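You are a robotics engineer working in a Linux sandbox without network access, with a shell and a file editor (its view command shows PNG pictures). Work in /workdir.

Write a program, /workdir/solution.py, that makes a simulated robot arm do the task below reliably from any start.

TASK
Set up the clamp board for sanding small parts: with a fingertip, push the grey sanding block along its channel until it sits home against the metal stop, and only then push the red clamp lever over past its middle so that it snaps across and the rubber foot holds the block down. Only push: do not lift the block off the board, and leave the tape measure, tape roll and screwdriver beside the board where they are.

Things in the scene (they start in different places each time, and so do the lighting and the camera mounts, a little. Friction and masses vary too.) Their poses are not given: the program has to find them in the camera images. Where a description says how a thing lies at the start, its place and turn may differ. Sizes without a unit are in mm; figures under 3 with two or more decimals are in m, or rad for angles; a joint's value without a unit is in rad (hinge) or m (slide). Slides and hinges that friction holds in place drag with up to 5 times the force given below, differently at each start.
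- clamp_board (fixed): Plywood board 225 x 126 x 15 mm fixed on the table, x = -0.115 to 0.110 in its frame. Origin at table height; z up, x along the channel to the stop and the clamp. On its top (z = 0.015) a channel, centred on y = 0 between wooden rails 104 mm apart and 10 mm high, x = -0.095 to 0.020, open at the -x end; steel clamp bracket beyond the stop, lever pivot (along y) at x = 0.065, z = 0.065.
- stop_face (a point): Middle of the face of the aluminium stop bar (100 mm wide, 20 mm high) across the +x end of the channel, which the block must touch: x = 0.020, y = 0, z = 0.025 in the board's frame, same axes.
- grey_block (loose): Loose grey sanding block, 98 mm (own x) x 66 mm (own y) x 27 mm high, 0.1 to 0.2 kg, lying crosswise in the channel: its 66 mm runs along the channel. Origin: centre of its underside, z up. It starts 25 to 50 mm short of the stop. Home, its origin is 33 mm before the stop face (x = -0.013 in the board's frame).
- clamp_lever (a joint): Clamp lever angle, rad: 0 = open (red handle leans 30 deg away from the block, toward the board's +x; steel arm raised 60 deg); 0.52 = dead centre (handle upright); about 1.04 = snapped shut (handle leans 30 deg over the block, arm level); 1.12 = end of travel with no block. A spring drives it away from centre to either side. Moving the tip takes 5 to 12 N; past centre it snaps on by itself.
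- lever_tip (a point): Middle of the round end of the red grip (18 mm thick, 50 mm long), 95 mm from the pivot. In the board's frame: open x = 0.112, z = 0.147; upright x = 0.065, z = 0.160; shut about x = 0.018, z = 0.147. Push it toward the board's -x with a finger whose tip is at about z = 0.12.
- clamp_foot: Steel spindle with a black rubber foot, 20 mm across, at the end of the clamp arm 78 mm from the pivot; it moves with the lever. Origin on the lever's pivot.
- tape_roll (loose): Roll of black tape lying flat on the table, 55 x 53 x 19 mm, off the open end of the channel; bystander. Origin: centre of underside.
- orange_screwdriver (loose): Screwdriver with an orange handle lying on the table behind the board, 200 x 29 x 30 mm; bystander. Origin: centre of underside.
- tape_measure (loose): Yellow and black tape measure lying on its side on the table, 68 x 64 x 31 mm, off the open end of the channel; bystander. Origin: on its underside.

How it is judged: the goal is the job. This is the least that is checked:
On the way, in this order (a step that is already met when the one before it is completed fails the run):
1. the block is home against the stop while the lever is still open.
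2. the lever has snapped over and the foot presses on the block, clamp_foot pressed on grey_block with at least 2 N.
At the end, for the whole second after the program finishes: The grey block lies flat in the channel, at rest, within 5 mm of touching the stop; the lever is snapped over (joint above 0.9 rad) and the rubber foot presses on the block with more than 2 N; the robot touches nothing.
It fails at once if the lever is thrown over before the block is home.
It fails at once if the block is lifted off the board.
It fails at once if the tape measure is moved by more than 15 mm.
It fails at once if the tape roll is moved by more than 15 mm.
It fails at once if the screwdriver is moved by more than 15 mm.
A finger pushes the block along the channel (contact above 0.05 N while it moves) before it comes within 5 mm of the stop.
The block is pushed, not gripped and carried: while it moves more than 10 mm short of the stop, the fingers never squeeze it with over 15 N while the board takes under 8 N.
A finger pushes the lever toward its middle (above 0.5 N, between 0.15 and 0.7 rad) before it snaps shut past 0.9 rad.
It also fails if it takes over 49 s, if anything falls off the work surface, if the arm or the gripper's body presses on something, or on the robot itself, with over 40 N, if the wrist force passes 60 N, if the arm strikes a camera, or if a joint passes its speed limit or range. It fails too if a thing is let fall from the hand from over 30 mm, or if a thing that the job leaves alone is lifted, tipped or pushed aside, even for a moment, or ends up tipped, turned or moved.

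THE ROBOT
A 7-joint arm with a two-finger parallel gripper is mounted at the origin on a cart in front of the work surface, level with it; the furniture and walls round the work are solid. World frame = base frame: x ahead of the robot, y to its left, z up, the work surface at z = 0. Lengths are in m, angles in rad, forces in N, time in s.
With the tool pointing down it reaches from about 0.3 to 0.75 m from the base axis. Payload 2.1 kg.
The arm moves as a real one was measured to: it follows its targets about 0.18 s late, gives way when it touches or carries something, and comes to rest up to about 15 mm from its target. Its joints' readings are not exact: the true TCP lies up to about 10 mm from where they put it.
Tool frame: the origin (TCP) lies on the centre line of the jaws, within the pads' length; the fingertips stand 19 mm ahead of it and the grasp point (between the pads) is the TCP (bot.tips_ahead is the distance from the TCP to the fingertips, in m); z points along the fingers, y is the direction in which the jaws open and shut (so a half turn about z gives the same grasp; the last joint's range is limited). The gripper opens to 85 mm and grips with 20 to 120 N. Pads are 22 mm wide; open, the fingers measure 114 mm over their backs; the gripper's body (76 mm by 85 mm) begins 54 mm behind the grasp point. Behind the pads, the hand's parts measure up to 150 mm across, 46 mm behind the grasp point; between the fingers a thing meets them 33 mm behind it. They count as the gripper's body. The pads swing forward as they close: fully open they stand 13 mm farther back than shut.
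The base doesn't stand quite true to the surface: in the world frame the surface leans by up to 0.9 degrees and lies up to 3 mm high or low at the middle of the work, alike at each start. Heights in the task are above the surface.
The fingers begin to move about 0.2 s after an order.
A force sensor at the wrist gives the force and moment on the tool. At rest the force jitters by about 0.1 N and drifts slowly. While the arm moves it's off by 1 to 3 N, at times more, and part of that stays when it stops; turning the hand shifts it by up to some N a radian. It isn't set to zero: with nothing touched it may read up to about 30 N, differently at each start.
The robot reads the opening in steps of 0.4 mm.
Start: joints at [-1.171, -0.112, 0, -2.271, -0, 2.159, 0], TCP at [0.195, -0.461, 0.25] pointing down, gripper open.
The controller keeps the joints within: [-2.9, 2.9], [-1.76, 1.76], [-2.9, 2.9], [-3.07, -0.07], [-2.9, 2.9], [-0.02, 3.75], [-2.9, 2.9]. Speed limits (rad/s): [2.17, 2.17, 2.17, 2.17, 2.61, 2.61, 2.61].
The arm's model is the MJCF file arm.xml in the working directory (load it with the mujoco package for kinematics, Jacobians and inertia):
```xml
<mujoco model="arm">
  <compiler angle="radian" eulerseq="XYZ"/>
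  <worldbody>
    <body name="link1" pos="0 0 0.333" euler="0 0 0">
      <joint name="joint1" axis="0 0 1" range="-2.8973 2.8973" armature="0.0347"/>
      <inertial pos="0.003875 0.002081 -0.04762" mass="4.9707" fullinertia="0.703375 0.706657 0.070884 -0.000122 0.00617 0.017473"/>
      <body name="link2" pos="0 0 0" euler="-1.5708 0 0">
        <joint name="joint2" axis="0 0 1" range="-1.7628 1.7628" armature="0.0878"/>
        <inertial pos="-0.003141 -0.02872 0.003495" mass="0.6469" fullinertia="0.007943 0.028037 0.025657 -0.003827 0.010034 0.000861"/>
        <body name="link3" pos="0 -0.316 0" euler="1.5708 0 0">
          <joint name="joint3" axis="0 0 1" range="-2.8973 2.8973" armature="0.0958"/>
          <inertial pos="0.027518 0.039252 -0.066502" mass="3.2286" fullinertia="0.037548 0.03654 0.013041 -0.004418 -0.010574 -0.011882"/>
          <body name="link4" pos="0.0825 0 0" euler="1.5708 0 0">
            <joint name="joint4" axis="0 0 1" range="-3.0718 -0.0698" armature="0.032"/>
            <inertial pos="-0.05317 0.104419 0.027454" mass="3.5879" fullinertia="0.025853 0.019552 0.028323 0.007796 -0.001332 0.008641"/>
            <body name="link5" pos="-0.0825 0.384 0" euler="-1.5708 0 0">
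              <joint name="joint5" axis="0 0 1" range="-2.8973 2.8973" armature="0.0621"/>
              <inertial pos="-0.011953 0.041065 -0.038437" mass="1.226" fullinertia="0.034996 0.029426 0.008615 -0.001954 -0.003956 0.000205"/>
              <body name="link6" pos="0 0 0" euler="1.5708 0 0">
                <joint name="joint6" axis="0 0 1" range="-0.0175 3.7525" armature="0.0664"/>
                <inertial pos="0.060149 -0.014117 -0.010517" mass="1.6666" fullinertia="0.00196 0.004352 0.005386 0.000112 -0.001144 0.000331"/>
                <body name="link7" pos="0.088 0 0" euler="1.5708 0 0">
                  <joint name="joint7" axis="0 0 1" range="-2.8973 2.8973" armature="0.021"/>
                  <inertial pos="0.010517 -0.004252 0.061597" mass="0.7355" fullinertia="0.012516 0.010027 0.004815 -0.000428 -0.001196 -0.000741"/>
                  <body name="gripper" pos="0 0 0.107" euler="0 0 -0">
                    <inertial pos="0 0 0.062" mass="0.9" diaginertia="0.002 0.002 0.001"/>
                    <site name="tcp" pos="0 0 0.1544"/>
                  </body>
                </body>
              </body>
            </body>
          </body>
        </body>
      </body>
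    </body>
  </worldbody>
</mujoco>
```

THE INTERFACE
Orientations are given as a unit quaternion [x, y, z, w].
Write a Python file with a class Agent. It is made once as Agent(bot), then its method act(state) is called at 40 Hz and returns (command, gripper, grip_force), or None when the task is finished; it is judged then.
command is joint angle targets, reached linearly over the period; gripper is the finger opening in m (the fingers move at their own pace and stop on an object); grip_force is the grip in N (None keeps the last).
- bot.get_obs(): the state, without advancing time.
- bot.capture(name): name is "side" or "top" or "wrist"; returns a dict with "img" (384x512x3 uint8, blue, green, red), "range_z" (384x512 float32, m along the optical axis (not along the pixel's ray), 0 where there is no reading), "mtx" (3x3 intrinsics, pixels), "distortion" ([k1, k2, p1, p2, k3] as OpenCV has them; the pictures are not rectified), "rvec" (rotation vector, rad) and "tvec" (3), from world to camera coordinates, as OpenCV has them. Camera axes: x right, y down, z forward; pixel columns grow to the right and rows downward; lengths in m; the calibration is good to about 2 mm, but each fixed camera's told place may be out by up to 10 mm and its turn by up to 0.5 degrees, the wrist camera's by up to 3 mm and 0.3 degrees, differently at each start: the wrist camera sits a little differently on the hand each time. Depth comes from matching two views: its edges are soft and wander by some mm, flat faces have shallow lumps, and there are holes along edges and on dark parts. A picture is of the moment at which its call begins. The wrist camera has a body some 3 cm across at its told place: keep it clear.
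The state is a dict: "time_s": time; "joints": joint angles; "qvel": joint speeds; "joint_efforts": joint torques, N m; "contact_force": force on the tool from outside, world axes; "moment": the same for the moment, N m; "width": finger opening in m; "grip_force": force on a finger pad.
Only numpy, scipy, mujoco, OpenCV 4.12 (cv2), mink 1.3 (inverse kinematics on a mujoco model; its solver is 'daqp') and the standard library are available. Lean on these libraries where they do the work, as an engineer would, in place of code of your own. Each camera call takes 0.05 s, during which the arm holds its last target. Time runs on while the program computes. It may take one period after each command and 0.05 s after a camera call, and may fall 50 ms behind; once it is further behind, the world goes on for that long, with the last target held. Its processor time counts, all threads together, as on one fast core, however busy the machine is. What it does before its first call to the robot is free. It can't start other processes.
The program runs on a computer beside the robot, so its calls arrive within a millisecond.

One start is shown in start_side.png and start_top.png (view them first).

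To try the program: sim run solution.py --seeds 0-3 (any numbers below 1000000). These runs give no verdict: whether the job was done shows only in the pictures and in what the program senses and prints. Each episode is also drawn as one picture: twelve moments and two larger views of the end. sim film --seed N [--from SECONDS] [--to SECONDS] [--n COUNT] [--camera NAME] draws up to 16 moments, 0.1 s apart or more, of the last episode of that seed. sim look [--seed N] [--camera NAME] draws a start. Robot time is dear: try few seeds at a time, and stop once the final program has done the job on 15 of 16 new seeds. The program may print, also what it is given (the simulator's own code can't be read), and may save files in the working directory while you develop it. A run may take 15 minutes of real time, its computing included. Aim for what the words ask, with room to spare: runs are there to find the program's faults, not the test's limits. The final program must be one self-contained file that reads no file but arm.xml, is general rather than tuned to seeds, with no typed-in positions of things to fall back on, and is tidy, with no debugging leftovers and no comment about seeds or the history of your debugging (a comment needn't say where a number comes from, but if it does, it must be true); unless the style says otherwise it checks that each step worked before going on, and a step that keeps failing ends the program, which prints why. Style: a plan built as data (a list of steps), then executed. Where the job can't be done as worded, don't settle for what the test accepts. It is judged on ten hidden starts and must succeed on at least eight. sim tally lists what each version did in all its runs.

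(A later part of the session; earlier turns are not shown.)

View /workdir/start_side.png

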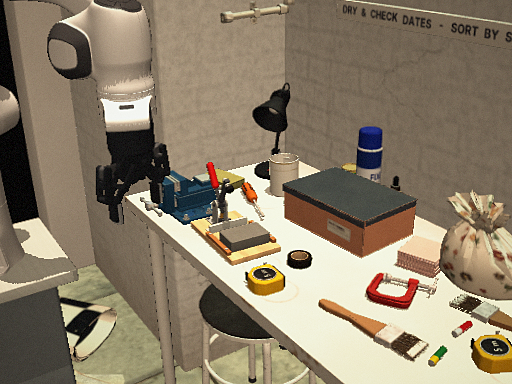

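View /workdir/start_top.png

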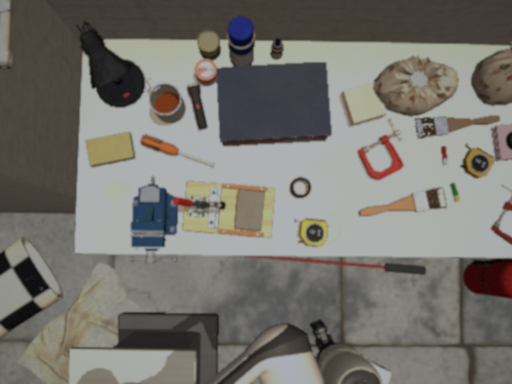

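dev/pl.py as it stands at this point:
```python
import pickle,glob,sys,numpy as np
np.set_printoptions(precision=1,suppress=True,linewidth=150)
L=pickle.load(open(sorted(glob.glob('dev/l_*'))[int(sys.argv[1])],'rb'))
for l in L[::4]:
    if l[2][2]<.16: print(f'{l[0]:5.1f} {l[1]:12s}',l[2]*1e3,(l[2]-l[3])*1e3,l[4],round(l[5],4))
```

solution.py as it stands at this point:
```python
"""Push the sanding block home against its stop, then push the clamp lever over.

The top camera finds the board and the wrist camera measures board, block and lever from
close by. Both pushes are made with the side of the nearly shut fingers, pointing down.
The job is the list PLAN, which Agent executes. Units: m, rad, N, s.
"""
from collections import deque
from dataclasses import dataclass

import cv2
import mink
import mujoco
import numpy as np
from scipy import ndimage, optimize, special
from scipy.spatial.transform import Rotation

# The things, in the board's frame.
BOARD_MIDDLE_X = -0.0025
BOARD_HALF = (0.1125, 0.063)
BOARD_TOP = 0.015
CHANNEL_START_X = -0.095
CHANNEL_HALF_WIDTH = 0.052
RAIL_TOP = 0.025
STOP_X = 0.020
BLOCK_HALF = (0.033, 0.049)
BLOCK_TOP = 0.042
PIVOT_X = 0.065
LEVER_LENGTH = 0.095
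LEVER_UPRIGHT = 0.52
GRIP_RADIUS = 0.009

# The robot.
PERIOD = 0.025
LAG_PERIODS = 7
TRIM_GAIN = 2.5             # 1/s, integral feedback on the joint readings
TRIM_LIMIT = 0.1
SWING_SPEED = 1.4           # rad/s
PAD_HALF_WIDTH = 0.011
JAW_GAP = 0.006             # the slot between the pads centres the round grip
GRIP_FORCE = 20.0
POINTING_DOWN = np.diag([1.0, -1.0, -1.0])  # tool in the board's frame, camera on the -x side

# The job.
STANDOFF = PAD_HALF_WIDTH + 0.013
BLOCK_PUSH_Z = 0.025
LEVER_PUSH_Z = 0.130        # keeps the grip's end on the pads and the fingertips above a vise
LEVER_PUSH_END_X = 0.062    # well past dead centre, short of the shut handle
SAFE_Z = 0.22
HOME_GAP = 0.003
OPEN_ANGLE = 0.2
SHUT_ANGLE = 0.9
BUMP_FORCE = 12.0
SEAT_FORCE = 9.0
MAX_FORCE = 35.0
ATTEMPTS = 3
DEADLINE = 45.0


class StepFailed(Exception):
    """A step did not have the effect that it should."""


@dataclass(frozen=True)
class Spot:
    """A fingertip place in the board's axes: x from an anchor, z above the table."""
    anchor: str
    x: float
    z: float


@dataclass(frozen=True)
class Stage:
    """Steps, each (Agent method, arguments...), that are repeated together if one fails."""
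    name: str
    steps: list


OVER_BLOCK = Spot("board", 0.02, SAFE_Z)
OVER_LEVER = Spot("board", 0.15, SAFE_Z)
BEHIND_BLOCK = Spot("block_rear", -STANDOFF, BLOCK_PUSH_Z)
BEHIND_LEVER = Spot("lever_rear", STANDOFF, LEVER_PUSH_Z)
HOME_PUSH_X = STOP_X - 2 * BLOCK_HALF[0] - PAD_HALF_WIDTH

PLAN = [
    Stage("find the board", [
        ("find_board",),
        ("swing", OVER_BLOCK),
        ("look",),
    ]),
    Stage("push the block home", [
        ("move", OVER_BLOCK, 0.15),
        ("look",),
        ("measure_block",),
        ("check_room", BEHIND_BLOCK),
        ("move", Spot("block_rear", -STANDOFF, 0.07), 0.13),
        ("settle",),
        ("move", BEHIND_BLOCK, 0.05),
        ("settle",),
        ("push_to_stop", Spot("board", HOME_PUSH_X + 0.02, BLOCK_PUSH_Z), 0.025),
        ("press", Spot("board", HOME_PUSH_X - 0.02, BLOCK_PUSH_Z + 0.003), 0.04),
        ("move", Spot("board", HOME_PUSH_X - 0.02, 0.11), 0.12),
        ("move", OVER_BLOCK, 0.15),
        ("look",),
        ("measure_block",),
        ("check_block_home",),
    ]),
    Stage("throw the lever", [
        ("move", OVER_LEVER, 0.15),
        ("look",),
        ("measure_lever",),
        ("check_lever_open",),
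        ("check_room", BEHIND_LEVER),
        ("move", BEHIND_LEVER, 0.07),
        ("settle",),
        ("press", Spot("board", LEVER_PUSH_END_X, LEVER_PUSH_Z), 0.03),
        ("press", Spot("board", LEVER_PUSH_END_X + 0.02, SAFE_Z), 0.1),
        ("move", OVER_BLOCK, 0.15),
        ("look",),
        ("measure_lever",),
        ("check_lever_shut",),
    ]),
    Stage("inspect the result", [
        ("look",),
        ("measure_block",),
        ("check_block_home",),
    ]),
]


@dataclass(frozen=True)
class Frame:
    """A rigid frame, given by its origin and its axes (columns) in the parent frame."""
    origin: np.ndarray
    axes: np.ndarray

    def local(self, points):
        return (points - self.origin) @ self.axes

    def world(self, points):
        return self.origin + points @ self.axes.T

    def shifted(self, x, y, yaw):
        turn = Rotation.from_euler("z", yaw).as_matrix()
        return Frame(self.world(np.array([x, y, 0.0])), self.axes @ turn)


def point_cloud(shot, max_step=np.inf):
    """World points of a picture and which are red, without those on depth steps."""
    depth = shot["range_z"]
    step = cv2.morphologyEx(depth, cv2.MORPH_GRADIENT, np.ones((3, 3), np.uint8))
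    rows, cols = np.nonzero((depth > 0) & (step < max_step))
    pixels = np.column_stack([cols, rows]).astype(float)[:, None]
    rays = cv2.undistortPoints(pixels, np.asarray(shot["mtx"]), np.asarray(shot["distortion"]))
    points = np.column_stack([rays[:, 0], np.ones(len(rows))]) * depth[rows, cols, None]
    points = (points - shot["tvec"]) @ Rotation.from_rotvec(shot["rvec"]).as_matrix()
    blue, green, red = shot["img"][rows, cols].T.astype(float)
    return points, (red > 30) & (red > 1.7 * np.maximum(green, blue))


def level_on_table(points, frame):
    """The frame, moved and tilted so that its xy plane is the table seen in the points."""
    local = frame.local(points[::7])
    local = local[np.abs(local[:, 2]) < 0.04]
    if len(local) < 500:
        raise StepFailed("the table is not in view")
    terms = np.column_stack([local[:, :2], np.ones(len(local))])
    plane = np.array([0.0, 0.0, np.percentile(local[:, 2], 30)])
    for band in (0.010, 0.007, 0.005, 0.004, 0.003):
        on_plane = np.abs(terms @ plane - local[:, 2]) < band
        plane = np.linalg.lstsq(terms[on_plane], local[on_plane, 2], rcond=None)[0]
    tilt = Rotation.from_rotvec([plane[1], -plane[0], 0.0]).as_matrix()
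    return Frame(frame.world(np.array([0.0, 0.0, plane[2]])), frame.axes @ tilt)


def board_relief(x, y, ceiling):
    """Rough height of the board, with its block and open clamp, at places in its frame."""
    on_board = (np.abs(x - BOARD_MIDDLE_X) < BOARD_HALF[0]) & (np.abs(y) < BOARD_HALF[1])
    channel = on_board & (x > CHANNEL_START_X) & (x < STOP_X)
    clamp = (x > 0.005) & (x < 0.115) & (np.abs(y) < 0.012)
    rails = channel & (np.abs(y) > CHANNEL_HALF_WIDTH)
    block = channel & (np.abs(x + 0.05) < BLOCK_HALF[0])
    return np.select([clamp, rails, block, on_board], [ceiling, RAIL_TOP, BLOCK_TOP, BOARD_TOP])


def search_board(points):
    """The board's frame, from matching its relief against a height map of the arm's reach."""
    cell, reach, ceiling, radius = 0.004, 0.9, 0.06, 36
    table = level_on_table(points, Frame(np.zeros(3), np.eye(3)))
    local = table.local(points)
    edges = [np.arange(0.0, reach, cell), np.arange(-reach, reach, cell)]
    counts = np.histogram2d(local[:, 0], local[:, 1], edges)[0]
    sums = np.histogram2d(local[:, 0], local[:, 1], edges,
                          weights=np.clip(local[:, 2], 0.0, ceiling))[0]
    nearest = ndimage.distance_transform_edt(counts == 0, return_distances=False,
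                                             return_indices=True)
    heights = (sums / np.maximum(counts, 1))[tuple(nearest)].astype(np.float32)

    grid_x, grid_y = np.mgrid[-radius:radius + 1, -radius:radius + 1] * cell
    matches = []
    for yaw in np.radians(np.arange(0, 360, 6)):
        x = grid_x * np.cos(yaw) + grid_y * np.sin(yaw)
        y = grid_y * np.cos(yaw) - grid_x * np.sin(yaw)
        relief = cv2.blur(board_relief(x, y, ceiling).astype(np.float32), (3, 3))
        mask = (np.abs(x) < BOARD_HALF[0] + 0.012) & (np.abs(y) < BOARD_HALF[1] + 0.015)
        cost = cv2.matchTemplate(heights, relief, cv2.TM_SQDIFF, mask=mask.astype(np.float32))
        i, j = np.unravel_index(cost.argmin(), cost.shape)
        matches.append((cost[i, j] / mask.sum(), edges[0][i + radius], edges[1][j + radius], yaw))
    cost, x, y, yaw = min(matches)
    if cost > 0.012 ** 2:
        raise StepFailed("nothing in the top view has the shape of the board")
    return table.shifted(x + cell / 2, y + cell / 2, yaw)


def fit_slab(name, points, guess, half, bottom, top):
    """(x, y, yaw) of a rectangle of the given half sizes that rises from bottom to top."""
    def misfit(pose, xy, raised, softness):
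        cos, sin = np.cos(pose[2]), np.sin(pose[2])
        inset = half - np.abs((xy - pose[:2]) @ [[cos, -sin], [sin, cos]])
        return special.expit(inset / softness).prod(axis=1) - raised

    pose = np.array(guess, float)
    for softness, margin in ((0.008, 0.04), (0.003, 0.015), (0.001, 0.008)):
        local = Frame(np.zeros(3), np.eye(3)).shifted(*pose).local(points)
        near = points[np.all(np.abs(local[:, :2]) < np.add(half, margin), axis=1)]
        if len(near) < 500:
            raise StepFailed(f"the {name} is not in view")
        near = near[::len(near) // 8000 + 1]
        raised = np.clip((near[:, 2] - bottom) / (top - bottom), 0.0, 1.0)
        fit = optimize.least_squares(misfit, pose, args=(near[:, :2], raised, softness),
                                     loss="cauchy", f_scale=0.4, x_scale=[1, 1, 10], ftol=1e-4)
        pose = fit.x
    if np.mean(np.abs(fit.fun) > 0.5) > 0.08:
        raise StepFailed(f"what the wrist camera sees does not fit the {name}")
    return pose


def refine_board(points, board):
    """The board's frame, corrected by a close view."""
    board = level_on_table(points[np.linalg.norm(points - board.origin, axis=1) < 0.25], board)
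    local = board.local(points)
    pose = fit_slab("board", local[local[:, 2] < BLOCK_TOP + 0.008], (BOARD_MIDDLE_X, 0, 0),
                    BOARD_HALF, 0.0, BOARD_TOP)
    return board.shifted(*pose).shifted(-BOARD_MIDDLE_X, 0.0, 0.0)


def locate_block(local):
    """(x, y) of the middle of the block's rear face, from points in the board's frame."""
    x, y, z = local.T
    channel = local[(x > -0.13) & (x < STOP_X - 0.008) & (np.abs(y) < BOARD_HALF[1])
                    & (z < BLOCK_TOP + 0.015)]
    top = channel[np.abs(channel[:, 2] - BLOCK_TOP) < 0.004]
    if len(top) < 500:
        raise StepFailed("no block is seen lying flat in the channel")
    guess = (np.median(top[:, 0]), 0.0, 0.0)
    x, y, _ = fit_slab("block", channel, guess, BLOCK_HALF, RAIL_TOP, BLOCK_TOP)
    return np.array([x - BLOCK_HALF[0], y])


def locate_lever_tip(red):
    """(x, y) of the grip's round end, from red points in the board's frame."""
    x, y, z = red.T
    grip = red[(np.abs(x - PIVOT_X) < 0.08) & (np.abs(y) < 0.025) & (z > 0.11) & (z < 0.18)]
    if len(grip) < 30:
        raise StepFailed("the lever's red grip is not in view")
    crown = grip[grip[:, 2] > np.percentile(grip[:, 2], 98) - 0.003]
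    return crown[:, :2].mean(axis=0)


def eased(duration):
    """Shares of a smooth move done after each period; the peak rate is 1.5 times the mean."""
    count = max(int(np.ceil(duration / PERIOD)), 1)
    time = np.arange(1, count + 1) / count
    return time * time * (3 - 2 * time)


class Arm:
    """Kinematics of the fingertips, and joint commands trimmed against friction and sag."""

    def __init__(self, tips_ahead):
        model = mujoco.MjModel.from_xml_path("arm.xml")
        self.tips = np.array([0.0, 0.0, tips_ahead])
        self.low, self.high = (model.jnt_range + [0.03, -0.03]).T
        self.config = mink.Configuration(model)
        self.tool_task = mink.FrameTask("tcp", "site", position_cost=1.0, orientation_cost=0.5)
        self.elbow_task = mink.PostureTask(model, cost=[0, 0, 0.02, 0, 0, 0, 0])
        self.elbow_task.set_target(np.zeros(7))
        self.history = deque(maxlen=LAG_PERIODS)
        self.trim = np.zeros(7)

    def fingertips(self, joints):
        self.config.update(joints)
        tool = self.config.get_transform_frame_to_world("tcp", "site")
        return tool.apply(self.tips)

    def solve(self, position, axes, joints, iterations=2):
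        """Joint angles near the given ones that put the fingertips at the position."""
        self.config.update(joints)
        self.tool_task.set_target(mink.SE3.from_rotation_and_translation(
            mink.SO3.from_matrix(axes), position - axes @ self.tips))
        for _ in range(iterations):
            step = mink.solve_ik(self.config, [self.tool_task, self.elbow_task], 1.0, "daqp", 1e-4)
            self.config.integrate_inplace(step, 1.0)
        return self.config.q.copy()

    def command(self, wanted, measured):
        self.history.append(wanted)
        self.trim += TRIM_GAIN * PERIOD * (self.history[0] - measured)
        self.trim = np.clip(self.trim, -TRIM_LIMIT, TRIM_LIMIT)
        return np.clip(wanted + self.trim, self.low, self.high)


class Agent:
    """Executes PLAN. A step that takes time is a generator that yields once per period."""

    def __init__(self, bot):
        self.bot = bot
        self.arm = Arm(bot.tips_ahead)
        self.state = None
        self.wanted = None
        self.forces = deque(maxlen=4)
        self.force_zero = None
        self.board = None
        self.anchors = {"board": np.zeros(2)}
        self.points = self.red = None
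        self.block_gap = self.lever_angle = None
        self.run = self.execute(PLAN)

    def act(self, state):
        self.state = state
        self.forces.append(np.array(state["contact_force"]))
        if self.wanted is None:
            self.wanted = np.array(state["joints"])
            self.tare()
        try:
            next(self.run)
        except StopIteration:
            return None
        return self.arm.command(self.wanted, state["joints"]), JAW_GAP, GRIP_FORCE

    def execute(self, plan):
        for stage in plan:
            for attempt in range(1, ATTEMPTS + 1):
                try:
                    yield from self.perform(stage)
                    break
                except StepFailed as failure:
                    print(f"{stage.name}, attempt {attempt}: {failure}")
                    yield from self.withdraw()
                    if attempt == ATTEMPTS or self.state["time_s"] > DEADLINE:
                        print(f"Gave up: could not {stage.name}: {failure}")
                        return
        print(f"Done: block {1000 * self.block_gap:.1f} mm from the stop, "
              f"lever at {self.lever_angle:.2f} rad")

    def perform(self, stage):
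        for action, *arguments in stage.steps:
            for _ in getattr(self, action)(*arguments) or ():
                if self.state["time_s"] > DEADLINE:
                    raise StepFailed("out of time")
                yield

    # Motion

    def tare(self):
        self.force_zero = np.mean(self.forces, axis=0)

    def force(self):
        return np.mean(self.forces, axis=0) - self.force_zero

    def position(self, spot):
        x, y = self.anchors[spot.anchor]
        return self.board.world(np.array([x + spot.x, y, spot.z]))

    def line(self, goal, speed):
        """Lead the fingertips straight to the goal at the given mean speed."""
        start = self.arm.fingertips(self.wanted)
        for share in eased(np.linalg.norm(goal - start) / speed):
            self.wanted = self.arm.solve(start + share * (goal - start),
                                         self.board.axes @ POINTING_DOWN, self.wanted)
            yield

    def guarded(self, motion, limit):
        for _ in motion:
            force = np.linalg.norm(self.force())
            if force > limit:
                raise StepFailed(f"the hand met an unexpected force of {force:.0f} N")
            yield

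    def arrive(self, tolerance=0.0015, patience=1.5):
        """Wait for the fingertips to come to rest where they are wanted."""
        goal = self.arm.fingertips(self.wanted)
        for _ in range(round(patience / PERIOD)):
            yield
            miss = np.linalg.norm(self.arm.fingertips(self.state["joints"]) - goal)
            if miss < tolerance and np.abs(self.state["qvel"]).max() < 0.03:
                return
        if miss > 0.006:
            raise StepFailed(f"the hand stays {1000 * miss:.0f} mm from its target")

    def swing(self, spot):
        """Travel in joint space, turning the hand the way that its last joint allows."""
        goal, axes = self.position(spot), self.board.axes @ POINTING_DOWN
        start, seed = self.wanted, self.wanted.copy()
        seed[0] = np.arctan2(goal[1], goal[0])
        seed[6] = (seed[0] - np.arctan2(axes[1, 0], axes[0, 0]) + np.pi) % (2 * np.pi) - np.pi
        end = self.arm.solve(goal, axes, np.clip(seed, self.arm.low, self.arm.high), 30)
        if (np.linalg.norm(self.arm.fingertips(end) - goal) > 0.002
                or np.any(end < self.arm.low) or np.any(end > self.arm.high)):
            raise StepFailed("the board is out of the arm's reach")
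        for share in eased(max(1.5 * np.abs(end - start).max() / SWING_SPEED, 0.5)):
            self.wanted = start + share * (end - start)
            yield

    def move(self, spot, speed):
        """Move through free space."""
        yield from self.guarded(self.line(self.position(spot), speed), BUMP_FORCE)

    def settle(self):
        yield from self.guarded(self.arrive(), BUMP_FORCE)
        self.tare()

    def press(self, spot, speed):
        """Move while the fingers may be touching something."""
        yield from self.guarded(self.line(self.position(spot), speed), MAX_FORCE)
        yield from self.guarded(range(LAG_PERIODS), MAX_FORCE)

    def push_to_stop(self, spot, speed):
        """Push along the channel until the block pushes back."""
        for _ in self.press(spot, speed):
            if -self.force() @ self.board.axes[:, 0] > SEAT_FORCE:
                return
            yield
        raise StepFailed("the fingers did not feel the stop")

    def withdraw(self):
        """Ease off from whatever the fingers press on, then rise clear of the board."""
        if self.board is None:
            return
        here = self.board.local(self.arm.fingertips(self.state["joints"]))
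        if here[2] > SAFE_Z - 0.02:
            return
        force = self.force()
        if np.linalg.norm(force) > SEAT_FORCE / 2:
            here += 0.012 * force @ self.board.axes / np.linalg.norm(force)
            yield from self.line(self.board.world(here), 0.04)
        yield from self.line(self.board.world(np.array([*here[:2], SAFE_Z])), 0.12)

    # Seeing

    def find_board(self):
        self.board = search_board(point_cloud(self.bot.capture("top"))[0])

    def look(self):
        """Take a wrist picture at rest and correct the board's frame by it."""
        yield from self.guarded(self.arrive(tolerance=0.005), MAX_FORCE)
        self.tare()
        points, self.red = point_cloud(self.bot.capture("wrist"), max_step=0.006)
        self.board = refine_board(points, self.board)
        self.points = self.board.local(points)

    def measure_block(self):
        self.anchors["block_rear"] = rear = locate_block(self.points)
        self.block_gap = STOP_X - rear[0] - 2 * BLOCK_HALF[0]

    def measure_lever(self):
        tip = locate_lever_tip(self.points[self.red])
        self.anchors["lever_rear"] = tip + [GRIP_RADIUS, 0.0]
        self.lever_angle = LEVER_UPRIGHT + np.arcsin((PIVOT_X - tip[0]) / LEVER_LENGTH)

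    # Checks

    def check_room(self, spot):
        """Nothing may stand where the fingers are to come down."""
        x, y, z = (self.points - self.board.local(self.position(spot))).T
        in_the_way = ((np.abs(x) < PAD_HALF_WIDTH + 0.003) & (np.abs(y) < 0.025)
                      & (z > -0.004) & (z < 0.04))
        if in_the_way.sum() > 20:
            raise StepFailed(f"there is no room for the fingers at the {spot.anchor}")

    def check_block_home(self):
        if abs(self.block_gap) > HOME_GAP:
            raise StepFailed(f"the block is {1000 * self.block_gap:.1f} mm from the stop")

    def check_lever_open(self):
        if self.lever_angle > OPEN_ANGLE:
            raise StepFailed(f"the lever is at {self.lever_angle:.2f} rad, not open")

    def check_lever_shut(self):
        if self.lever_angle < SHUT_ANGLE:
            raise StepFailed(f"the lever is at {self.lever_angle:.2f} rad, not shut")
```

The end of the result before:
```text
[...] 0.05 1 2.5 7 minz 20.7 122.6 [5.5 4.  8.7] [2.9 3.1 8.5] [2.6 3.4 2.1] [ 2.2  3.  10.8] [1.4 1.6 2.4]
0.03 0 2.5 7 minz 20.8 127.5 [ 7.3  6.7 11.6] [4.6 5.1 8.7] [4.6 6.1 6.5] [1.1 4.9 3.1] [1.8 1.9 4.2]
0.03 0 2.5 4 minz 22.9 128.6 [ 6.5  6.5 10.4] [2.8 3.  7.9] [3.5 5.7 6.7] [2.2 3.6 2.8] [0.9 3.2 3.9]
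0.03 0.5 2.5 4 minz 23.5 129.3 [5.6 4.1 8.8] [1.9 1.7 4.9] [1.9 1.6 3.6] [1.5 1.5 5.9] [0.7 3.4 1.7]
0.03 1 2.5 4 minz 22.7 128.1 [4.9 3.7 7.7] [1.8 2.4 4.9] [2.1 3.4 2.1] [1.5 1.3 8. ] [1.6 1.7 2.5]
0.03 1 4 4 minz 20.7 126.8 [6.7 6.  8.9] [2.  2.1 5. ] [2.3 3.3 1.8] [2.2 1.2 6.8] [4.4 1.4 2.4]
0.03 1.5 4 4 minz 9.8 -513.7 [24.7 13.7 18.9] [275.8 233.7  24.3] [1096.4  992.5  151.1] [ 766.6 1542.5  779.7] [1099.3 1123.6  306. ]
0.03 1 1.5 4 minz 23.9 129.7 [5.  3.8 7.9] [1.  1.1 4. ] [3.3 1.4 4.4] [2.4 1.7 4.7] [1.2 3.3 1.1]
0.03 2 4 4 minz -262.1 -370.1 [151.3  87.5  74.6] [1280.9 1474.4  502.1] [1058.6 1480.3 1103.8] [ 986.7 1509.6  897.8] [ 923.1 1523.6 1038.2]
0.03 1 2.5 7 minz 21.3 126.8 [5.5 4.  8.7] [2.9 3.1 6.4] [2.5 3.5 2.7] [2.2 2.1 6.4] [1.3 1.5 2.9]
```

```bash
cd /workdir; python - <<'E'
s=open('solution.py').read()
def r(a,b):
    global s
    assert s.count(a)==1,a
    s=s.replace(a,b)
r('''LAG_PERIODS = 7
TRIM_GAIN = 2.5             # 1/s, integral feedback on the joint readings
''','''DELAY_PERIODS = 3           # the arm's lateness, modelled as a delay and a first-order lag
LAG = 0.1
ERROR_GAIN = 0.5            # proportional feedback on the joint readings
TRIM_GAIN = 2.2             # 1/s, integral feedback on the joint readings
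''')
r("SWING_SPEED = 1.4           # rad/s\n","SWING_SPEED = 1.4           # rad/s, of the fastest joint\nTURN_SPEED = 0.3            # rad/s, of the hand on a straight move\n")
r('''        self.history = deque(maxlen=LAG_PERIODS)
''','''        self.history = deque(maxlen=DELAY_PERIODS + 1)
        self.expected = None
''')
r('''        self.history.append(wanted)
        self.trim += TRIM_GAIN * PERIOD * (self.history[0] - measured)
        self.trim = np.clip(self.trim, -TRIM_LIMIT, TRIM_LIMIT)
        return np.clip(wanted + self.trim, self.low, self.high)
''','''        """Joint targets that correct what the arm's ordinary lateness does not explain."""
        if self.expected is None:
            self.expected = wanted.copy()
        self.history.append(wanted)
        self.expected += (self.history[0] - self.expected) * PERIOD / (LAG + PERIOD)
        error = self.expected - measured
        self.trim = np.clip(self.trim + TRIM_GAIN * PERIOD * error, -TRIM_LIMIT, TRIM_LIMIT)
        return np.clip(wanted + self.trim + ERROR_GAIN * error, self.low, self.high)
''')
r('''    def fingertips(self, joints):
        self.config.update(joints)
        tool = self.config.get_transform_frame_to_world("tcp", "site")
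        return tool.apply(self.tips)
''','''    def tool(self, joints):
        self.config.update(joints)
        return self.config.get_transform_frame_to_world("tcp", "site")

    def fingertips(self, joints):
        return self.tool(joints).apply(self.tips)
''')
r('''        for share in eased(np.linalg.norm(goal - start) / speed):
            self.wanted = self.arm.solve(start + share * (goal - start),
                                         self.board.axes @ POINTING_DOWN, self.wanted)
''','''        axes = self.arm.tool(self.wanted).rotation().as_matrix()
        turn = Rotation.from_matrix(axes.T @ self.board.axes @ POINTING_DOWN)
        duration = max(np.linalg.norm(goal - start) / speed, turn.magnitude() / TURN_SPEED)
        for share in eased(duration):
            self.wanted = self.arm.solve(start + share * (goal - start),
                                         axes @ (turn ** share).as_matrix(), self.wanted)
''')
r("def arrive(self, tolerance=0.0015, patience=1.5):","def arrive(self, tolerance, patience=1.5):")
r("        if miss > 0.006:","        if miss > tolerance + 0.005:")
r("self.guarded(self.arrive(), BUMP_FORCE)","self.guarded(self.arrive(tolerance=0.002), BUMP_FORCE)")
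r("self.guarded(range(LAG_PERIODS), MAX_FORCE)","self.guarded(self.arrive(tolerance=0.005), MAX_FORCE)")
r('''        for _ in self.press(spot, speed):
''','''        for _ in self.guarded(self.line(self.position(spot), speed), MAX_FORCE):
''')
r("HOME_PUSH_X + 0.02,","HOME_PUSH_X + 0.025,")
r('("move", BEHIND_BLOCK, 0.05)','("move", BEHIND_BLOCK, 0.03)')
r('("move", BEHIND_LEVER, 0.07)','("move", BEHIND_LEVER, 0.05)')
r('-STANDOFF, 0.07), 0.13)','-STANDOFF, 0.07), 0.11)')
r('''("press", Spot("board", LEVER_PUSH_END_X + 0.02, SAFE_Z), 0.1)''','''("move", Spot("board", LEVER_PUSH_END_X + 0.02, SAFE_Z), 0.1)''')
r("here[2] > SAFE_Z - 0.02","here[2] > SAFE_Z - 0.04")
r('''            self.wanted = start + share * (end - start)
            yield
''','''            self.wanted = start + share * (end - start)
            yield from self.guarded(range(1), MAX_FORCE)
''')
r('''            yield from self.guarded(range(1), MAX_FORCE)
''','''            self.check_force(MAX_FORCE)
            yield
''')
r('''            force = np.linalg.norm(self.force())
            if force > limit:
                raise StepFailed(f"the hand met an unexpected force of {force:.0f} N")
''','''            self.check_force(limit)
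''')
r('''    # Checks

''','''    # Checks

    def check_force(self, limit):
        force = np.linalg.norm(self.force())
        if force > limit:
            raise StepFailed(f"the hand met an unexpected force of {force:.0f} N")

''')
open('solution.py','w').write(s)
E
cat >> dev/log.py <<'E'
_act=Agent.act
def act(s,st):
    r=_act(s,st)
    if r is None:
        X=np.array([l[2] for l in s.L])*1e3;k=(X[:,0]>115)&(X[:,0]<170)
        print('minz',X[:,2].min().round(1),'minz lever',X[k,2].min().round(1) if k.any() else 0)
    return r
Agent.act=act
E
cat solution.py dev/log.py > dev/logged.py; sim run dev/logged.py --seeds 3-5;python dev/pl.py -1
```

```text
seed 3: ran (23.3 s, 0.35 s of it while the program computed)
  peaks (forces smoothed over 0.04 s; joint_speed as a share of its limit): {'wrist_N': 16.0, 'joint_speed': 0.54}
  printed:
      0.0 find_board   [-225.2  280.4  220.5] pk 0
      0.0 swing        [ 16.8   1.8 218.9] pk 2.9
      2.4 look         [ 28.6  -3.9 221.6] pk 1.8
      2.6 move         [ 27.4  -3.6 221.7] pk 0.3
      2.8 look         [ 17.8  -2.6 218.1] pk 1.0
        measure_block 0.0282 None {'board': array([0., 0.]), 'block_rear': array([-0.0742,  0.0005])}
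      3.4 move         [-96.6   2.1  70.3] pk 1.3
      5.2 settle       [-99.7  -1.   68.8] pk 0.7
      6.7 move         [-98.1   1.7  26.4] pk 1.0
      8.2 settle       [-98.    1.8  24.9] pk 0.5
      8.2 push_to_stop [-52.7  -0.8  25.2] pk 8.8
     10.4 press        [-72.1   0.3  28.4] pk 13.3
     12.2 move         [-77.2  -3.9 103.3] pk 1.3
     12.9 move         [ 16.3   2.3 219.3] pk 2.3
     13.9 look         [ 21.8   2.6 221.7] pk 1.5
        measure_block -0.0007 None {'board': array([0., 0.]), 'block_rear': array([-0.0453,  0.0032])}
     14.1 move         [145.    2.3 221.7] pk 2.4
     15.0 look         [146.9   5.4 218.9] pk 0.9
        measure_lever -0.0007 0.01668476617711534 {'board': array([0., 0.]), 'block_rear': array([-0.0453,  0.0032]), 'lever_rear': array([ 0.1198, -0.0008])}
     15.3 move         [144.9  -0.7 131.2] pk 1.2
     17.1 settle       [144.5  -0.8 129.8] pk 0.9
     17.2 press        [ 60.5  -0.4 128.9] pk 16.4
     20.0 move         [ 79.6   1.  217.9] pk 1.9
     20.9 move         [ 48.3   3.6 223. ] pk 2.3
     21.4 look         [ 27.4  -4.  220.3] pk 2.9
        measure_lever -0.0007 1.0291003355475943 {'board': array([0., 0.]), 'block_rear': array([-0.0453,  0.0032]), 'lever_rear': array([ 0.0277, -0.0009])}
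     21.9 look         [ 26.9  -4.1 220.4] pk 0
        measure_block -0.001 1.0291003355475943 {'board': array([0., 0.]), 'block_rear': array([-0.045 ,  0.0032]), 'lever_rear': array([ 0.0277, -0.0009])}
    Done: block -1.0 mm from the stop, lever at 1.03 rad
    minz 20.7 minz lever 129.3
seed 4: ran (23.16 s, 0.33 s of it while the program computed)
  peaks (forces smoothed over 0.04 s; joint_speed as a share of its limit): {'wrist_N': 16.9, 'joint_speed': 0.54}
  printed:
      0.0 find_board   [-216.2  302.9  243.2] pk 0
      0.0 swing        [ 15.9   2.1 218.9] pk 6.0
      2.4 look         [ 31.1   4.6 202.4] pk 5.6
      2.6 move         [ 29.4   4.4 203.1] pk 0.4
      2.8 look         [ 18.5  -4.2 220.6] pk 1.1
        measure_block 0.0346 None {'board': array([0., 0.]), 'block_rear': array([-0.0806, -0.0001])}
      3.1 move         [-102.3    1.1   70.4] pk 1.9
      5.0 settle       [-105.3   -1.8   69.1] pk 1.2
      6.5 move         [-104.     0.7   26. ] pk 0.7
      8.0 settle       [-103.9    0.8   25. ] pk 0.7
      8.0 push_to_stop [-52.5  -0.9  25.5] pk 8.6
     10.5 press        [-72.3   1.   28.1] pk 12.9
     12.2 move         [-76.8  -3.9 103.7] pk 1.9
     12.9 move         [ 17.3   1.8 219.4] pk 2.3
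     13.9 look         [ 22.6   2.6 221.5] pk 1.0
        measure_block -0.0007 None {'board': array([0., 0.]), 'block_rear': array([-0.0453,  0.0032])}
     14.0 move         [145.7   1.9 221.6] pk 3.4
     15.0 look         [151.2   5.6 219. ] pk 1.3
        measure_lever -0.0007 0.005188748289955969 {'board': array([0., 0.]), 'block_rear': array([-0.0453,  0.0032]), 'lever_rear': array([ 0.1208, -0.0003])}
     15.2 move         [ 1.452e+02 -1.000e-01  1.312e+02] pk 2.0
     17.0 settle       [144.8  -0.2 129.8] pk 1.0
     17.1 press        [ 60.1  -1.3 127.9] pk 16.8
     19.9 move         [ 79.7   1.1 217.6] pk 1.4
     20.8 move         [ 48.2   3.8 223.3] pk 2.3
     21.2 look         [ 26.9  -3.8 220.4] pk 2.6
        measure_lever -0.0007 1.0394608844564481 {'board': array([0., 0.]), 'block_rear': array([-0.0453,  0.0032]), 'lever_rear': array([0.0268, 0.0004])}
     21.7 look         [ 26.3  -4.1 220.7] pk 0
        measure_block -0.0005 1.0394608844564481 {'board': array([0., 0.]), 'block_rear': array([-0.0455,  0.003 ]), 'lever_rear': array([0.0268, 0.0004])}
    Done: block -0.5 mm from the stop, lever at 1.04 rad
    minz 20.7 minz lever 129.3
seed 5: ran (23.58 s, 0.23 s of it while the program computed)
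  peaks (forces smoothed over 0.04 s; joint_speed as a share of its limit): {'wrist_N': 14.85, 'joint_speed': 0.54}
  printed:
      0.0 find_board   [-221.4  339.4  227.9] pk 0
      0.0 swing        [ 15.6   2.5 219. ] pk 4.9
      2.3 look         [ 25.   -2.7 218.3] pk 4.2
      2.6 move         [ 23.6  -2.3 218.4] pk 0.3
      2.7 look         [ 23.9  -2.4 218.4] pk 0.3
        measure_block 0.0475 None {'board': array([0., 0.]), 'block_rear': array([-0.0935,  0.    ])}
      2.7 move         [-115.5    0.7   70.9] pk 1.9
      4.7 settle       [-118.4   -1.5   68.9] pk 0.8
      6.2 move         [-117.     0.7   26. ] pk 0.8
      7.7 settle       [-117.     0.8   25. ] pk 0.4
      7.7 push_to_stop [-49.9  -0.7  26. ] pk 8.8
     10.8 press        [-72.2   0.8  27.9] pk 12.6
     12.5 move         [-77.   -3.8 103.6] pk 1.8
     13.2 move         [ 17.2   1.9 219.3] pk 2.3
     14.2 look         [ 22.1   2.7 221.5] pk 2.0
        measure_block -0.001 None {'board': array([0., 0.]), 'block_rear': array([-0.045 ,  0.0034])}
     14.3 move         [145.8   1.8 221.7] pk 2.8
     15.3 look         [145.9   5.3 218.4] pk 1.4
        measure_lever -0.001 0.01851128576004535 {'board': array([0., 0.]), 'block_rear': array([-0.045 ,  0.0034]), 'lever_rear': array([ 0.1197, -0.0009])}
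     15.6 move         [144.5  -0.8 131.2] pk 1.5
     17.5 settle       [144.1  -0.9 129.9] pk 0.7
     17.5 press        [ 60.9   0.4 130.1] pk 15.5
     20.3 move         [ 80.2   0.7 218.1] pk 2.2
     21.2 move         [ 49.    3.4 222.8] pk 2.6
     21.6 look         [ 27.6  -4.3 220.4] pk 2.5
        measure_lever -0.001 1.0310183207588506 {'board': array([0., 0.]), 'block_rear': array([-0.045 ,  0.0034]), 'lever_rear': array([ 0.0275, -0.0004])}
     22.2 look         [ 27.1  -4.4 220.5] pk 0
        measure_block -0.0009 1.0310183207588506 {'board': array([0., 0.]), 'block_rear': array([-0.0451,  0.0037]), 'lever_rear': array([ 0.0275, -0.0004])}
    Done: block -0.9 mm from the stop, lever at 1.03 rad
    minz 20.7 minz lever 129.3
seed 3 drawn, picture: /workdir/pics/film_13_3.png
seed 4 drawn, picture: /workdir/pics/film_13_4.png
seed 5 drawn, picture: /workdir/pics/film_13_5.png
3 run
  3.8 move         [-36.3   4.2 153.6] [21.9  4.2 19.1] [ 0.5 -0.4 -0.7] 0.0061
  3.9 move         [-47.    4.9 142.6] [21.9  4.9 19.8] [ 0.2 -0.3 -1.1] 0.0061
  4.0 move         [-58.5   4.5 132.2] [20.8  4.5 20.6] [ 0.2 -0.  -0. ] 0.0061
  4.1 move         [-69.9   3.7 121.2] [19.   3.7 20. ] [ 0.3 -0.7  0.5] 0.0061
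  4.2 move         [-80.6   3.1 109.4] [16.9  3.1 17.6] [ 0.4  0.5 -0.2] 0.0061
  4.3 move         [-90.3   2.6  97.8] [14.6  2.6 14.1] [ 0.4 -0.3  0.4] 0.0061
  4.4 move         [-98.9   2.2  87.6] [11.9  2.2 10.3] [ 0.2 -0.3  0.4] 0.0061
  4.5 move         [-106.3    1.6   79.6] [8.7 1.6 6.9] [ 0.8 -0.1 -0. ] 0.0061
  4.6 move         [-112.2    1.1   73.9] [5.  1.  3.6] [ 0.1  0.4 -0.3] 0.0061
  4.7 settle       [-116.4    0.5   70.2] [1.1 0.5 0.2] [ 0.2 -0.2 -0.7] 0.0061
  4.8 settle       [-118.5   -0.    68.4] [-1.  -0.  -1.6] [ 0.2  0.3 -0.3] 0.0061
  4.9 settle       [-118.8   -0.5   68.4] [-1.3 -0.6 -1.6] [ 0.3  0.4 -0.4] 0.0061
  5.0 settle       [-118.9   -1.1   68.8] [-1.3 -1.1 -1.2] [ 0.3  0.4 -0.2] 0.0061
  5.1 settle       [-118.8   -1.3   68.9] [-1.2 -1.3 -1.1] [0.5 0.3 0.1] 0.0061
  5.2 settle       [-118.8   -1.3   68.9] [-1.2 -1.3 -1.1] [0.4 0.2 0. ] 0.0061
  5.3 settle       [-118.8   -1.3   68.9] [-1.2 -1.3 -1.1] [0.3 0.2 0. ] 0.0061
  5.4 settle       [-118.7   -1.3   68.9] [-1.2 -1.4 -1.1] [ 0.4  0.1 -0.1] 0.0061
  5.5 settle       [-118.7   -1.4   68.9] [-1.1 -1.4 -1.1] [ 0.3  0.1 -0.1] 0.0061
  5.6 settle       [-118.6   -1.4   68.9] [-1.  -1.5 -1.1] [ 0.3  0.  -0.1] 0.0061
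  5.7 settle       [-118.5   -1.5   68.9] [-1.  -1.5 -1.1] [ 0.1  0.1 -0.2] 0.0061
  5.8 settle       [-118.5   -1.5   68.9] [-1.  -1.5 -1.1] [ 0.1  0.1 -0.1] 0.0061
  5.9 settle       [-118.5   -1.5   68.9] [-1.  -1.5 -1.1] [ 0.1  0.1 -0. ] 0.0061
  6.0 settle       [-118.5   -1.5   68.9] [-0.9 -1.5 -1.1] [ 0.2  0.1 -0. ] 0.0061
  6.1 settle       [-118.4   -1.5   68.9] [-0.9 -1.5 -1.1] [ 0.2 -0.  -0.2] 0.0061
  6.2 move         [-118.4   -1.5   68.9] [-0.9 -1.5 -0.9] [-0.  0.  0.] 0.0061
  6.3 move         [-118.4   -1.5   68.9] [-0.9 -1.5  0.1] [ 0.   0.1 -0. ] 0.0061
  6.4 move         [-118.4   -1.5   68.9] [-0.9 -1.6  2.2] [0. 0. 0.] 0.0061
  6.5 move         [-118.4   -1.5   68.9] [-0.9 -1.6  4.9] [ 0.1  0.  -0. ] 0.0061
  6.6 move         [-118.4   -1.5   68.9] [-0.8 -1.5  8.3] [-0.   0.   0.1] 0.0061
  6.7 move         [-118.3   -1.3   67.8] [-0.7 -1.4 11.2] [ 0.1 -0.2  0.3] 0.0061
  6.8 move         [-118.    -1.    64.4] [-0.5 -1.  12. ] [-0.4  0.3  0.5] 0.0061
  6.9 move         [-117.7   -0.5   58.9] [-0.2 -0.5 10.8] [ 0.4  0.1 -0.2] 0.0061
  7.0 move         [-117.5   -0.2   52.6] [ 0.  -0.2  9. ] [ 0.2  0.1 -0.5] 0.0061
  7.1 move         [-117.5    0.1   46.8] [0.1 0.  7.5] [ 0.   0.1 -0.1] 0.0061
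  7.2 move         [-117.4    0.2   42.2] [0.1 0.1 6.8] [-0.1  0.7  0. ] 0.0061
  7.3 move         [-117.4    0.2   38.5] [0.2 0.2 6.7] [-0.2  0.3  0.2] 0.0061
  7.4 move         [-117.3    0.2   35.3] [0.2 0.2 6.4] [-0.   0.2  0.2] 0.0061
  7.5 move         [-117.2    0.3   32. ] [0.3 0.3 5.4] [-0.2 -0.1  0.3] 0.0061
  7.6 move         [-117.1    0.5   28.8] [0.4 0.5 3.4] [-0.   0.1  0.2] 0.0061
  7.7 settle       [-117.     0.7   26. ] [0.5 0.7 1. ] [-0.1  0.3 -0.1] 0.0061
  7.8 push_to_stop [-117.     0.8   24.4] [ 0.4  0.8 -0.6] [ 0.  -0.2  0. ] 0.0061
  7.9 push_to_stop [-117.     0.9   24. ] [-0.1  0.8 -1. ] [ 0.1 -0.1  0.1] 0.0061
  8.0 push_to_stop [-116.9    0.7   24.1] [-1.   0.7 -0.9] [ 0.  -0.   0.2] 0.0061
  8.1 push_to_stop [-116.6    0.5   24.1] [-2.   0.5 -0.9] [ 0.2 -0.1  0.2] 0.0061
  8.2 push_to_stop [-116.1    0.1   24.1] [-3.   0.1 -0.9] [ 0.1 -0.1  0.3] 0.0061
  8.3 push_to_stop [-115.2   -0.4   24.1] [-4.1 -0.4 -0.9] [ 0.1 -0.1  0.2] 0.0061
  8.4 push_to_stop [-114.2   -1.1   24.1] [-5.3 -1.1 -0.9] [ 0.1 -0.2  0.2] 0.0061
  8.5 push_to_stop [-112.9   -1.8   24.1] [-6.6 -1.9 -0.9] [ 0.1 -0.3  0.1] 0.0061
  8.6 push_to_stop [-111.4   -2.4   23.6] [-7.8 -2.4 -1.4] [ 0.2 -0.3  0.3] 0.0061
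  8.7 push_to_stop [-109.    -2.6   22.3] [-8.3 -2.7 -2.7] [-0.1 -0.3  0.2] 0.0061
  8.8 push_to_stop [-105.4   -3.    21. ] [-7.9 -3.1 -4. ] [-0.3 -0.9  0.3] 0.0061
  8.9 push_to_stop [-101.1   -3.2   20.7] [-6.9 -3.3 -4.3] [ 0.1 -0.3  0.3] 0.0061
  9.0 push_to_stop [-97.2  -3.2  21.6] [-6.4 -3.2 -3.4] [-0.  -0.2  0.2] 0.0061
  9.1 push_to_stop [-93.8  -2.8  23. ] [-6.6 -2.8 -2. ] [-0.4 -0.1  0.1] 0.0061
  9.2 push_to_stop [-90.5  -2.   24. ] [-6.9 -2.1 -1. ] [-0.1 -0.1  0.4] 0.0061
  9.3 push_to_stop [-86.9  -1.5  24.3] [-7.  -1.5 -0.7] [-0.5  0.1  0. ] 0.0061
  9.4 push_to_stop [-83.   -1.3  24.4] [-6.8 -1.3 -0.6] [-0.2 -0.2  0.6] 0.0061
  9.5 push_to_stop [-78.9  -1.3  24.4] [-6.4 -1.3 -0.6] [-0.3  0.1  0.1] 0.0061
  9.6 push_to_stop [-74.8  -1.3  24.5] [-6.1 -1.3 -0.5] [-0.6 -0.1  0.4] 0.0061
  9.7 push_to_stop [-71.   -1.1  24.5] [-6.  -1.1 -0.5] [-0.6 -0.4  0.9] 0.0061
  9.8 push_to_stop [-67.5  -0.8  24.6] [-6.1 -0.8 -0.4] [-0.5 -0.7  0.6] 0.0061
  9.9 push_to_stop [-64.   -0.6  24.7] [-6.1 -0.6 -0.3] [-0.5 -0.1  0.6] 0.0061
 10.0 push_to_stop [-60.4  -0.7  24.7] [-6.  -0.7 -0.3] [-0.3 -0.3  0.2] 0.0061
 10.1 push_to_stop [-56.9  -0.7  24.8] [-5.7 -0.7 -0.2] [-0.7 -0.5  0.5] 0.0061
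 10.2 push_to_stop [-53.4  -0.8  24.8] [-5.3 -0.8 -0.2] [-0.3 -0.8  0.4] 0.0061
 10.3 push_to_stop [-50.3  -0.6  24.9] [-5.1 -0.7 -0.1] [-2.1 -0.7  0. ] 0.0061
 10.4 push_to_stop [-50.3  -0.6  25.1] [-7.8 -0.6  0.1] [-2.3 -1.  -0.2] 0.0061
 10.5 push_to_stop [-50.2  -0.6  25.2] [-10.2  -0.6   0.2] [-3.8 -1.2 -0.4] 0.0061
 10.6 push_to_stop [-50.1  -0.7  25.3] [-12.2  -0.7   0.3] [-5.4 -1.4 -0.5] 0.0061
 10.7 push_to_stop [-50.   -0.7  25.6] [-14.   -0.7   0.6] [-7.2 -1.5 -0.7] 0.0061
 10.8 press        [-49.9  -0.7  26. ] [-15.3  -0.7   1. ] [-9.1 -1.8 -0.5] 0.0061
 10.9 press        [-49.8  -0.7  26.3] [-13.7  -0.7   1.2] [-11.   -1.8  -0.7] 0.0061
 11.0 press        [-49.7  -0.7  26.5] [-10.4  -0.7   1.1] [-12.3  -1.9  -0.7] 0.0061
 11.1 press        [-49.7  -0.7  26.5] [-5.9 -0.7  0.9] [-12.4  -2.   -0.7] 0.0061
 11.2 press        [-49.8  -0.7  26.5] [-0.6 -0.7  0.5] [-11.9  -2.2  -0.7] 0.0061
 11.3 press        [-49.9  -0.6  26.5] [ 5.1 -0.6  0.1] [-10.7  -2.5  -0.5] 0.0061
 11.4 press        [-50.1  -0.5  26.5] [10.8 -0.5 -0.4] [-7.9 -3.4 -0.3] 0.0061
 11.5 press        [-50.3  -0.3  26.6] [16.1 -0.3 -0.6] [-4.9 -3.7 -0.4] 0.0061
 11.6 press        [-50.6   2.5  26.6] [20.6  2.5 -1. ] [-1.7 -2.1 -0.4] 0.0061
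 11.7 press        [-52.2   6.7  26.7] [22.5  6.7 -1.1] [ 0.8 -0.4  0.4] 0.0061
 11.8 press        [-58.3   7.7  29. ] [18.5  7.7  1. ] [ 0.2  0.3 -0.2] 0.0061
 11.9 press        [-66.1   6.9  31.8] [10.9  6.9  3.8] [-0.6  0.1  0.7] 0.0061
 12.0 press        [-71.6   5.9  32.7] [5.4 5.9 4.7] [-0.6 -0.2  0.7] 0.0061
 12.1 press        [-73.    4.7  31.3] [4.  4.7 3.3] [-0.2 -0.2  0.5] 0.0061
 12.2 press        [-71.9   3.4  28.9] [5.1 3.4 0.9] [-0.1 -0.6  0.7] 0.0061
 12.3 press        [-71.1   2.4  27.3] [ 5.9  2.4 -0.7] [ 0.3 -0.4  0.4] 0.0061
 12.4 press        [-71.6   1.5  27.3] [ 5.4  1.5 -0.7] [ 0.1 -0.   0.2] 0.0061
 12.5 move         [-72.4   0.5  28.1] [ 4.6  0.5 -1.1] [ 0.2 -0.2  0.2] 0.0061
 12.6 move         [-73.3   0.1  28.8] [ 3.7  0.1 -8.9] [-0.  -0.   0.2] 0.0061
 12.7 move         [-74.3  -0.2  29.7] [  2.7  -0.2 -22.2] [-0.1  0.1  0. ] 0.0061
 12.8 move         [-75.4  -1.4  33.3] [  1.6  -1.4 -35.7] [ 0.2 -0.  -0.6] 0.0061
 12.9 move         [-76.4  -2.9  43.9] [  0.6  -2.9 -42.2] [ 0.  -0.5 -1.6] 0.0061
 13.0 move         [-77.1  -4.   63.1] [ -0.1  -4.  -37.2] [-0.7  0.  -1.5] 0.0061
 13.1 move         [-77.2  -4.1  86.9] [ -0.2  -4.1 -21.9] [-0.   0.4  0.2] 0.0061
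 13.2 move         [-77.   -3.6 108.3] [-0.7 -3.6 -2.5] [0.8 0.1 0.2] 0.0061
 13.3 move         [-76.8  -3.3 120.4] [-5.7 -3.3  3.7] [0.5 0.5 1.2] 0.0061
 13.4 move         [-76.5  -2.7 121.4] [-14.6  -2.7  -5.8] [ 0.  -0.4  1.2] 0.0061
 13.5 move         [-73.6  -0.7 118.5] [-23.9  -0.7 -22.5] [-0.5  0.2  0.3] 0.0061
 13.6 move         [-66.3  -1.7 120.3] [-30.5  -1.7 -36.5] [-1.4  0.4 -0.6] 0.0061
 13.7 move         [-52.9  -4.3 132.2] [-31.6  -4.3 -41. ] [-1.   0.3 -1.9] 0.0061
 13.8 move         [-35.3  -6.2 153.6] [-27.9  -6.2 -35.4] [-1.3 -0.9 -0.7] 0.0061
 17.0 move         [145.6   0.4 155.8] [ 1.5  0.8 11.8] [ 0.2 -0.7  0.7] 0.0061
 17.1 move         [145.6   0.1 148.9] [ 1.7  0.7 10. ] [ 0.6 -0.7  1.1] 0.0061
 17.2 move         [145.6  -0.2 142.6] [1.8 0.6 7.9] [ 0.2 -0.8  0.4] 0.0061
 17.3 move         [145.4  -0.5 137.3] [1.7 0.3 5.6] [ 0.2 -0.7  0.5] 0.0061
 17.4 move         [145.   -0.7 133.3] [1.3 0.2 3.1] [ 0.2 -0.3  1. ] 0.0061
 17.5 settle       [144.3  -0.8 130.7] [0.7 0.  0.7] [ 0.2 -0.2  0.3] 0.0061
 17.6 press        [143.8  -0.9 129.4] [ 0.4 -0.  -0.6] [-0.  -0.   0.1] 0.0061
 17.7 press        [143.7  -0.9 129.4] [ 1.  -0.1 -0.6] [0.1 0.1 0. ] 0.0061
 17.8 press        [143.6  -1.  129.4] [ 2.3 -0.1 -0.6] [ 0.2 -0.  -0.1] 0.0061
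 17.9 press        [143.1  -0.9 129.4] [ 3.6 -0.1 -0.6] [ 0.2  0.  -0.2] 0.0061
 18.0 press        [141.6  -0.8 129.4] [ 4.6  0.  -0.6] [ 0.2 -0.1 -0.1] 0.0061
 18.1 press        [139.2  -0.4 129.4] [ 4.9  0.3 -0.6] [ 0.5 -0.2  0.4] 0.0061
 18.2 press        [136.3  -0.  129.4] [ 5.2  0.7 -0.6] [ 0.3 -0.   0.4] 0.0061
 18.3 press        [133.8   0.3 129.4] [ 6.1  1.  -0.6] [1.9 0.1 0.5] 0.0061
 18.4 press        [134.    0.2 129.4] [10.2  0.9 -0.6] [2.7 0.2 0.3] 0.0061
 18.5 press        [133.7   0.3 129.4] [13.9  0.9 -0.6] [ 5.4 -0.3  0.9] 0.0061
 18.6 press        [132.8   0.3 129.5] [17.2  0.8 -0.5] [ 7.2 -0.1  2.6] 0.0061
 18.7 press        [130.6  -0.1 130.4] [19.4  0.5  0.4] [9.4 2.5 5.7] 0.0061
 18.8 press        [126.   -0.6 132.4] [19.2 -0.2  2.4] [9.9 2.3 7.4] 0.0061
 18.9 press        [119.2  -1.  135. ] [16.9 -0.6  5. ] [10.6  4.2 10.5] 0.0061
 19.0 press        [110.8  -1.1 137.2] [13.  -0.7  7.2] [8.8 3.  9.2] 0.0061
 19.1 press        [101.   -0.1 137.1] [7.6 0.3 7.1] [ 5.2 -0.6  5. ] 0.0061
 19.2 press        [ 91.2   1.1 134.1] [2.2 1.3 4.1] [ 2.5 -1.1  2.7] 0.0061
 19.3 press        [ 83.7   3.2 128.2] [-1.2  3.5 -1.8] [ 0.1 -0.7  0.8] 0.0061
 19.4 press        [ 79.4   4.5 123.3] [-1.5  4.7 -6.7] [-0.2  0.  -0.4] 0.0061
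 19.5 press        [ 77.6   3.1 122.4] [ 0.4  3.2 -7.6] [-0.1 -0.  -0.3] 0.0061
 19.6 press        [ 76.1   0.3 124.8] [ 2.4  0.5 -5.2] [ 0.3  0.  -0.3] 0.0061
 19.7 press        [ 73.5  -1.8 127.2] [ 2.8 -1.8 -2.8] [ 1.2 -0.2  0. ] 0.0061
 19.8 press        [ 69.7  -1.9 128.2] [ 1.8 -1.8 -1.8] [ 0.8 -0.3  0.2] 0.0061
 19.9 press        [ 66.   -0.4 128.3] [ 0.3 -0.4 -1.7] [ 0.4 -0.1  0.1] 0.0061
 20.0 press        [ 63.2   0.7 128.4] [-0.7  0.7 -1.6] [-0.2 -0.1 -0. ] 0.0061
 20.1 press        [ 61.7   0.9 128.9] [-1.   0.9 -1.1] [-0.2  0.1  0.1] 0.0061
 20.2 press        [ 61.2   0.7 129.6] [-0.9  0.7 -0.4] [0.1 0.1 0.2] 0.0061
 20.3 move         [ 60.9   0.4 130.1] [-1.1  0.4 -0.1] [ 0.2 -0.   0.2] 0.0061
 20.4 move         [ 60.6   0.4 130.2] [-2.4  0.4 -4.3] [ 0.2 -0.1  0.2] 0.0061
 20.5 move         [ 60.4   0.5 130.4] [ -4.6   0.5 -13. ] [ 0.2  0.  -0.1] 0.0061
 20.6 move         [ 60.2  -0.1 132.3] [ -7.5  -0.1 -23.3] [ 0.3  0.  -0.1] 0.0061
 20.7 move         [ 60.3  -1.6 137.7] [-10.5  -1.6 -31.8] [-0.1  0.1 -0.8] 0.0061
 20.8 move         [ 62.   -2.9 149.1] [-12.   -2.9 -35. ] [-1.1 -0.2 -2. ] 0.0061
```

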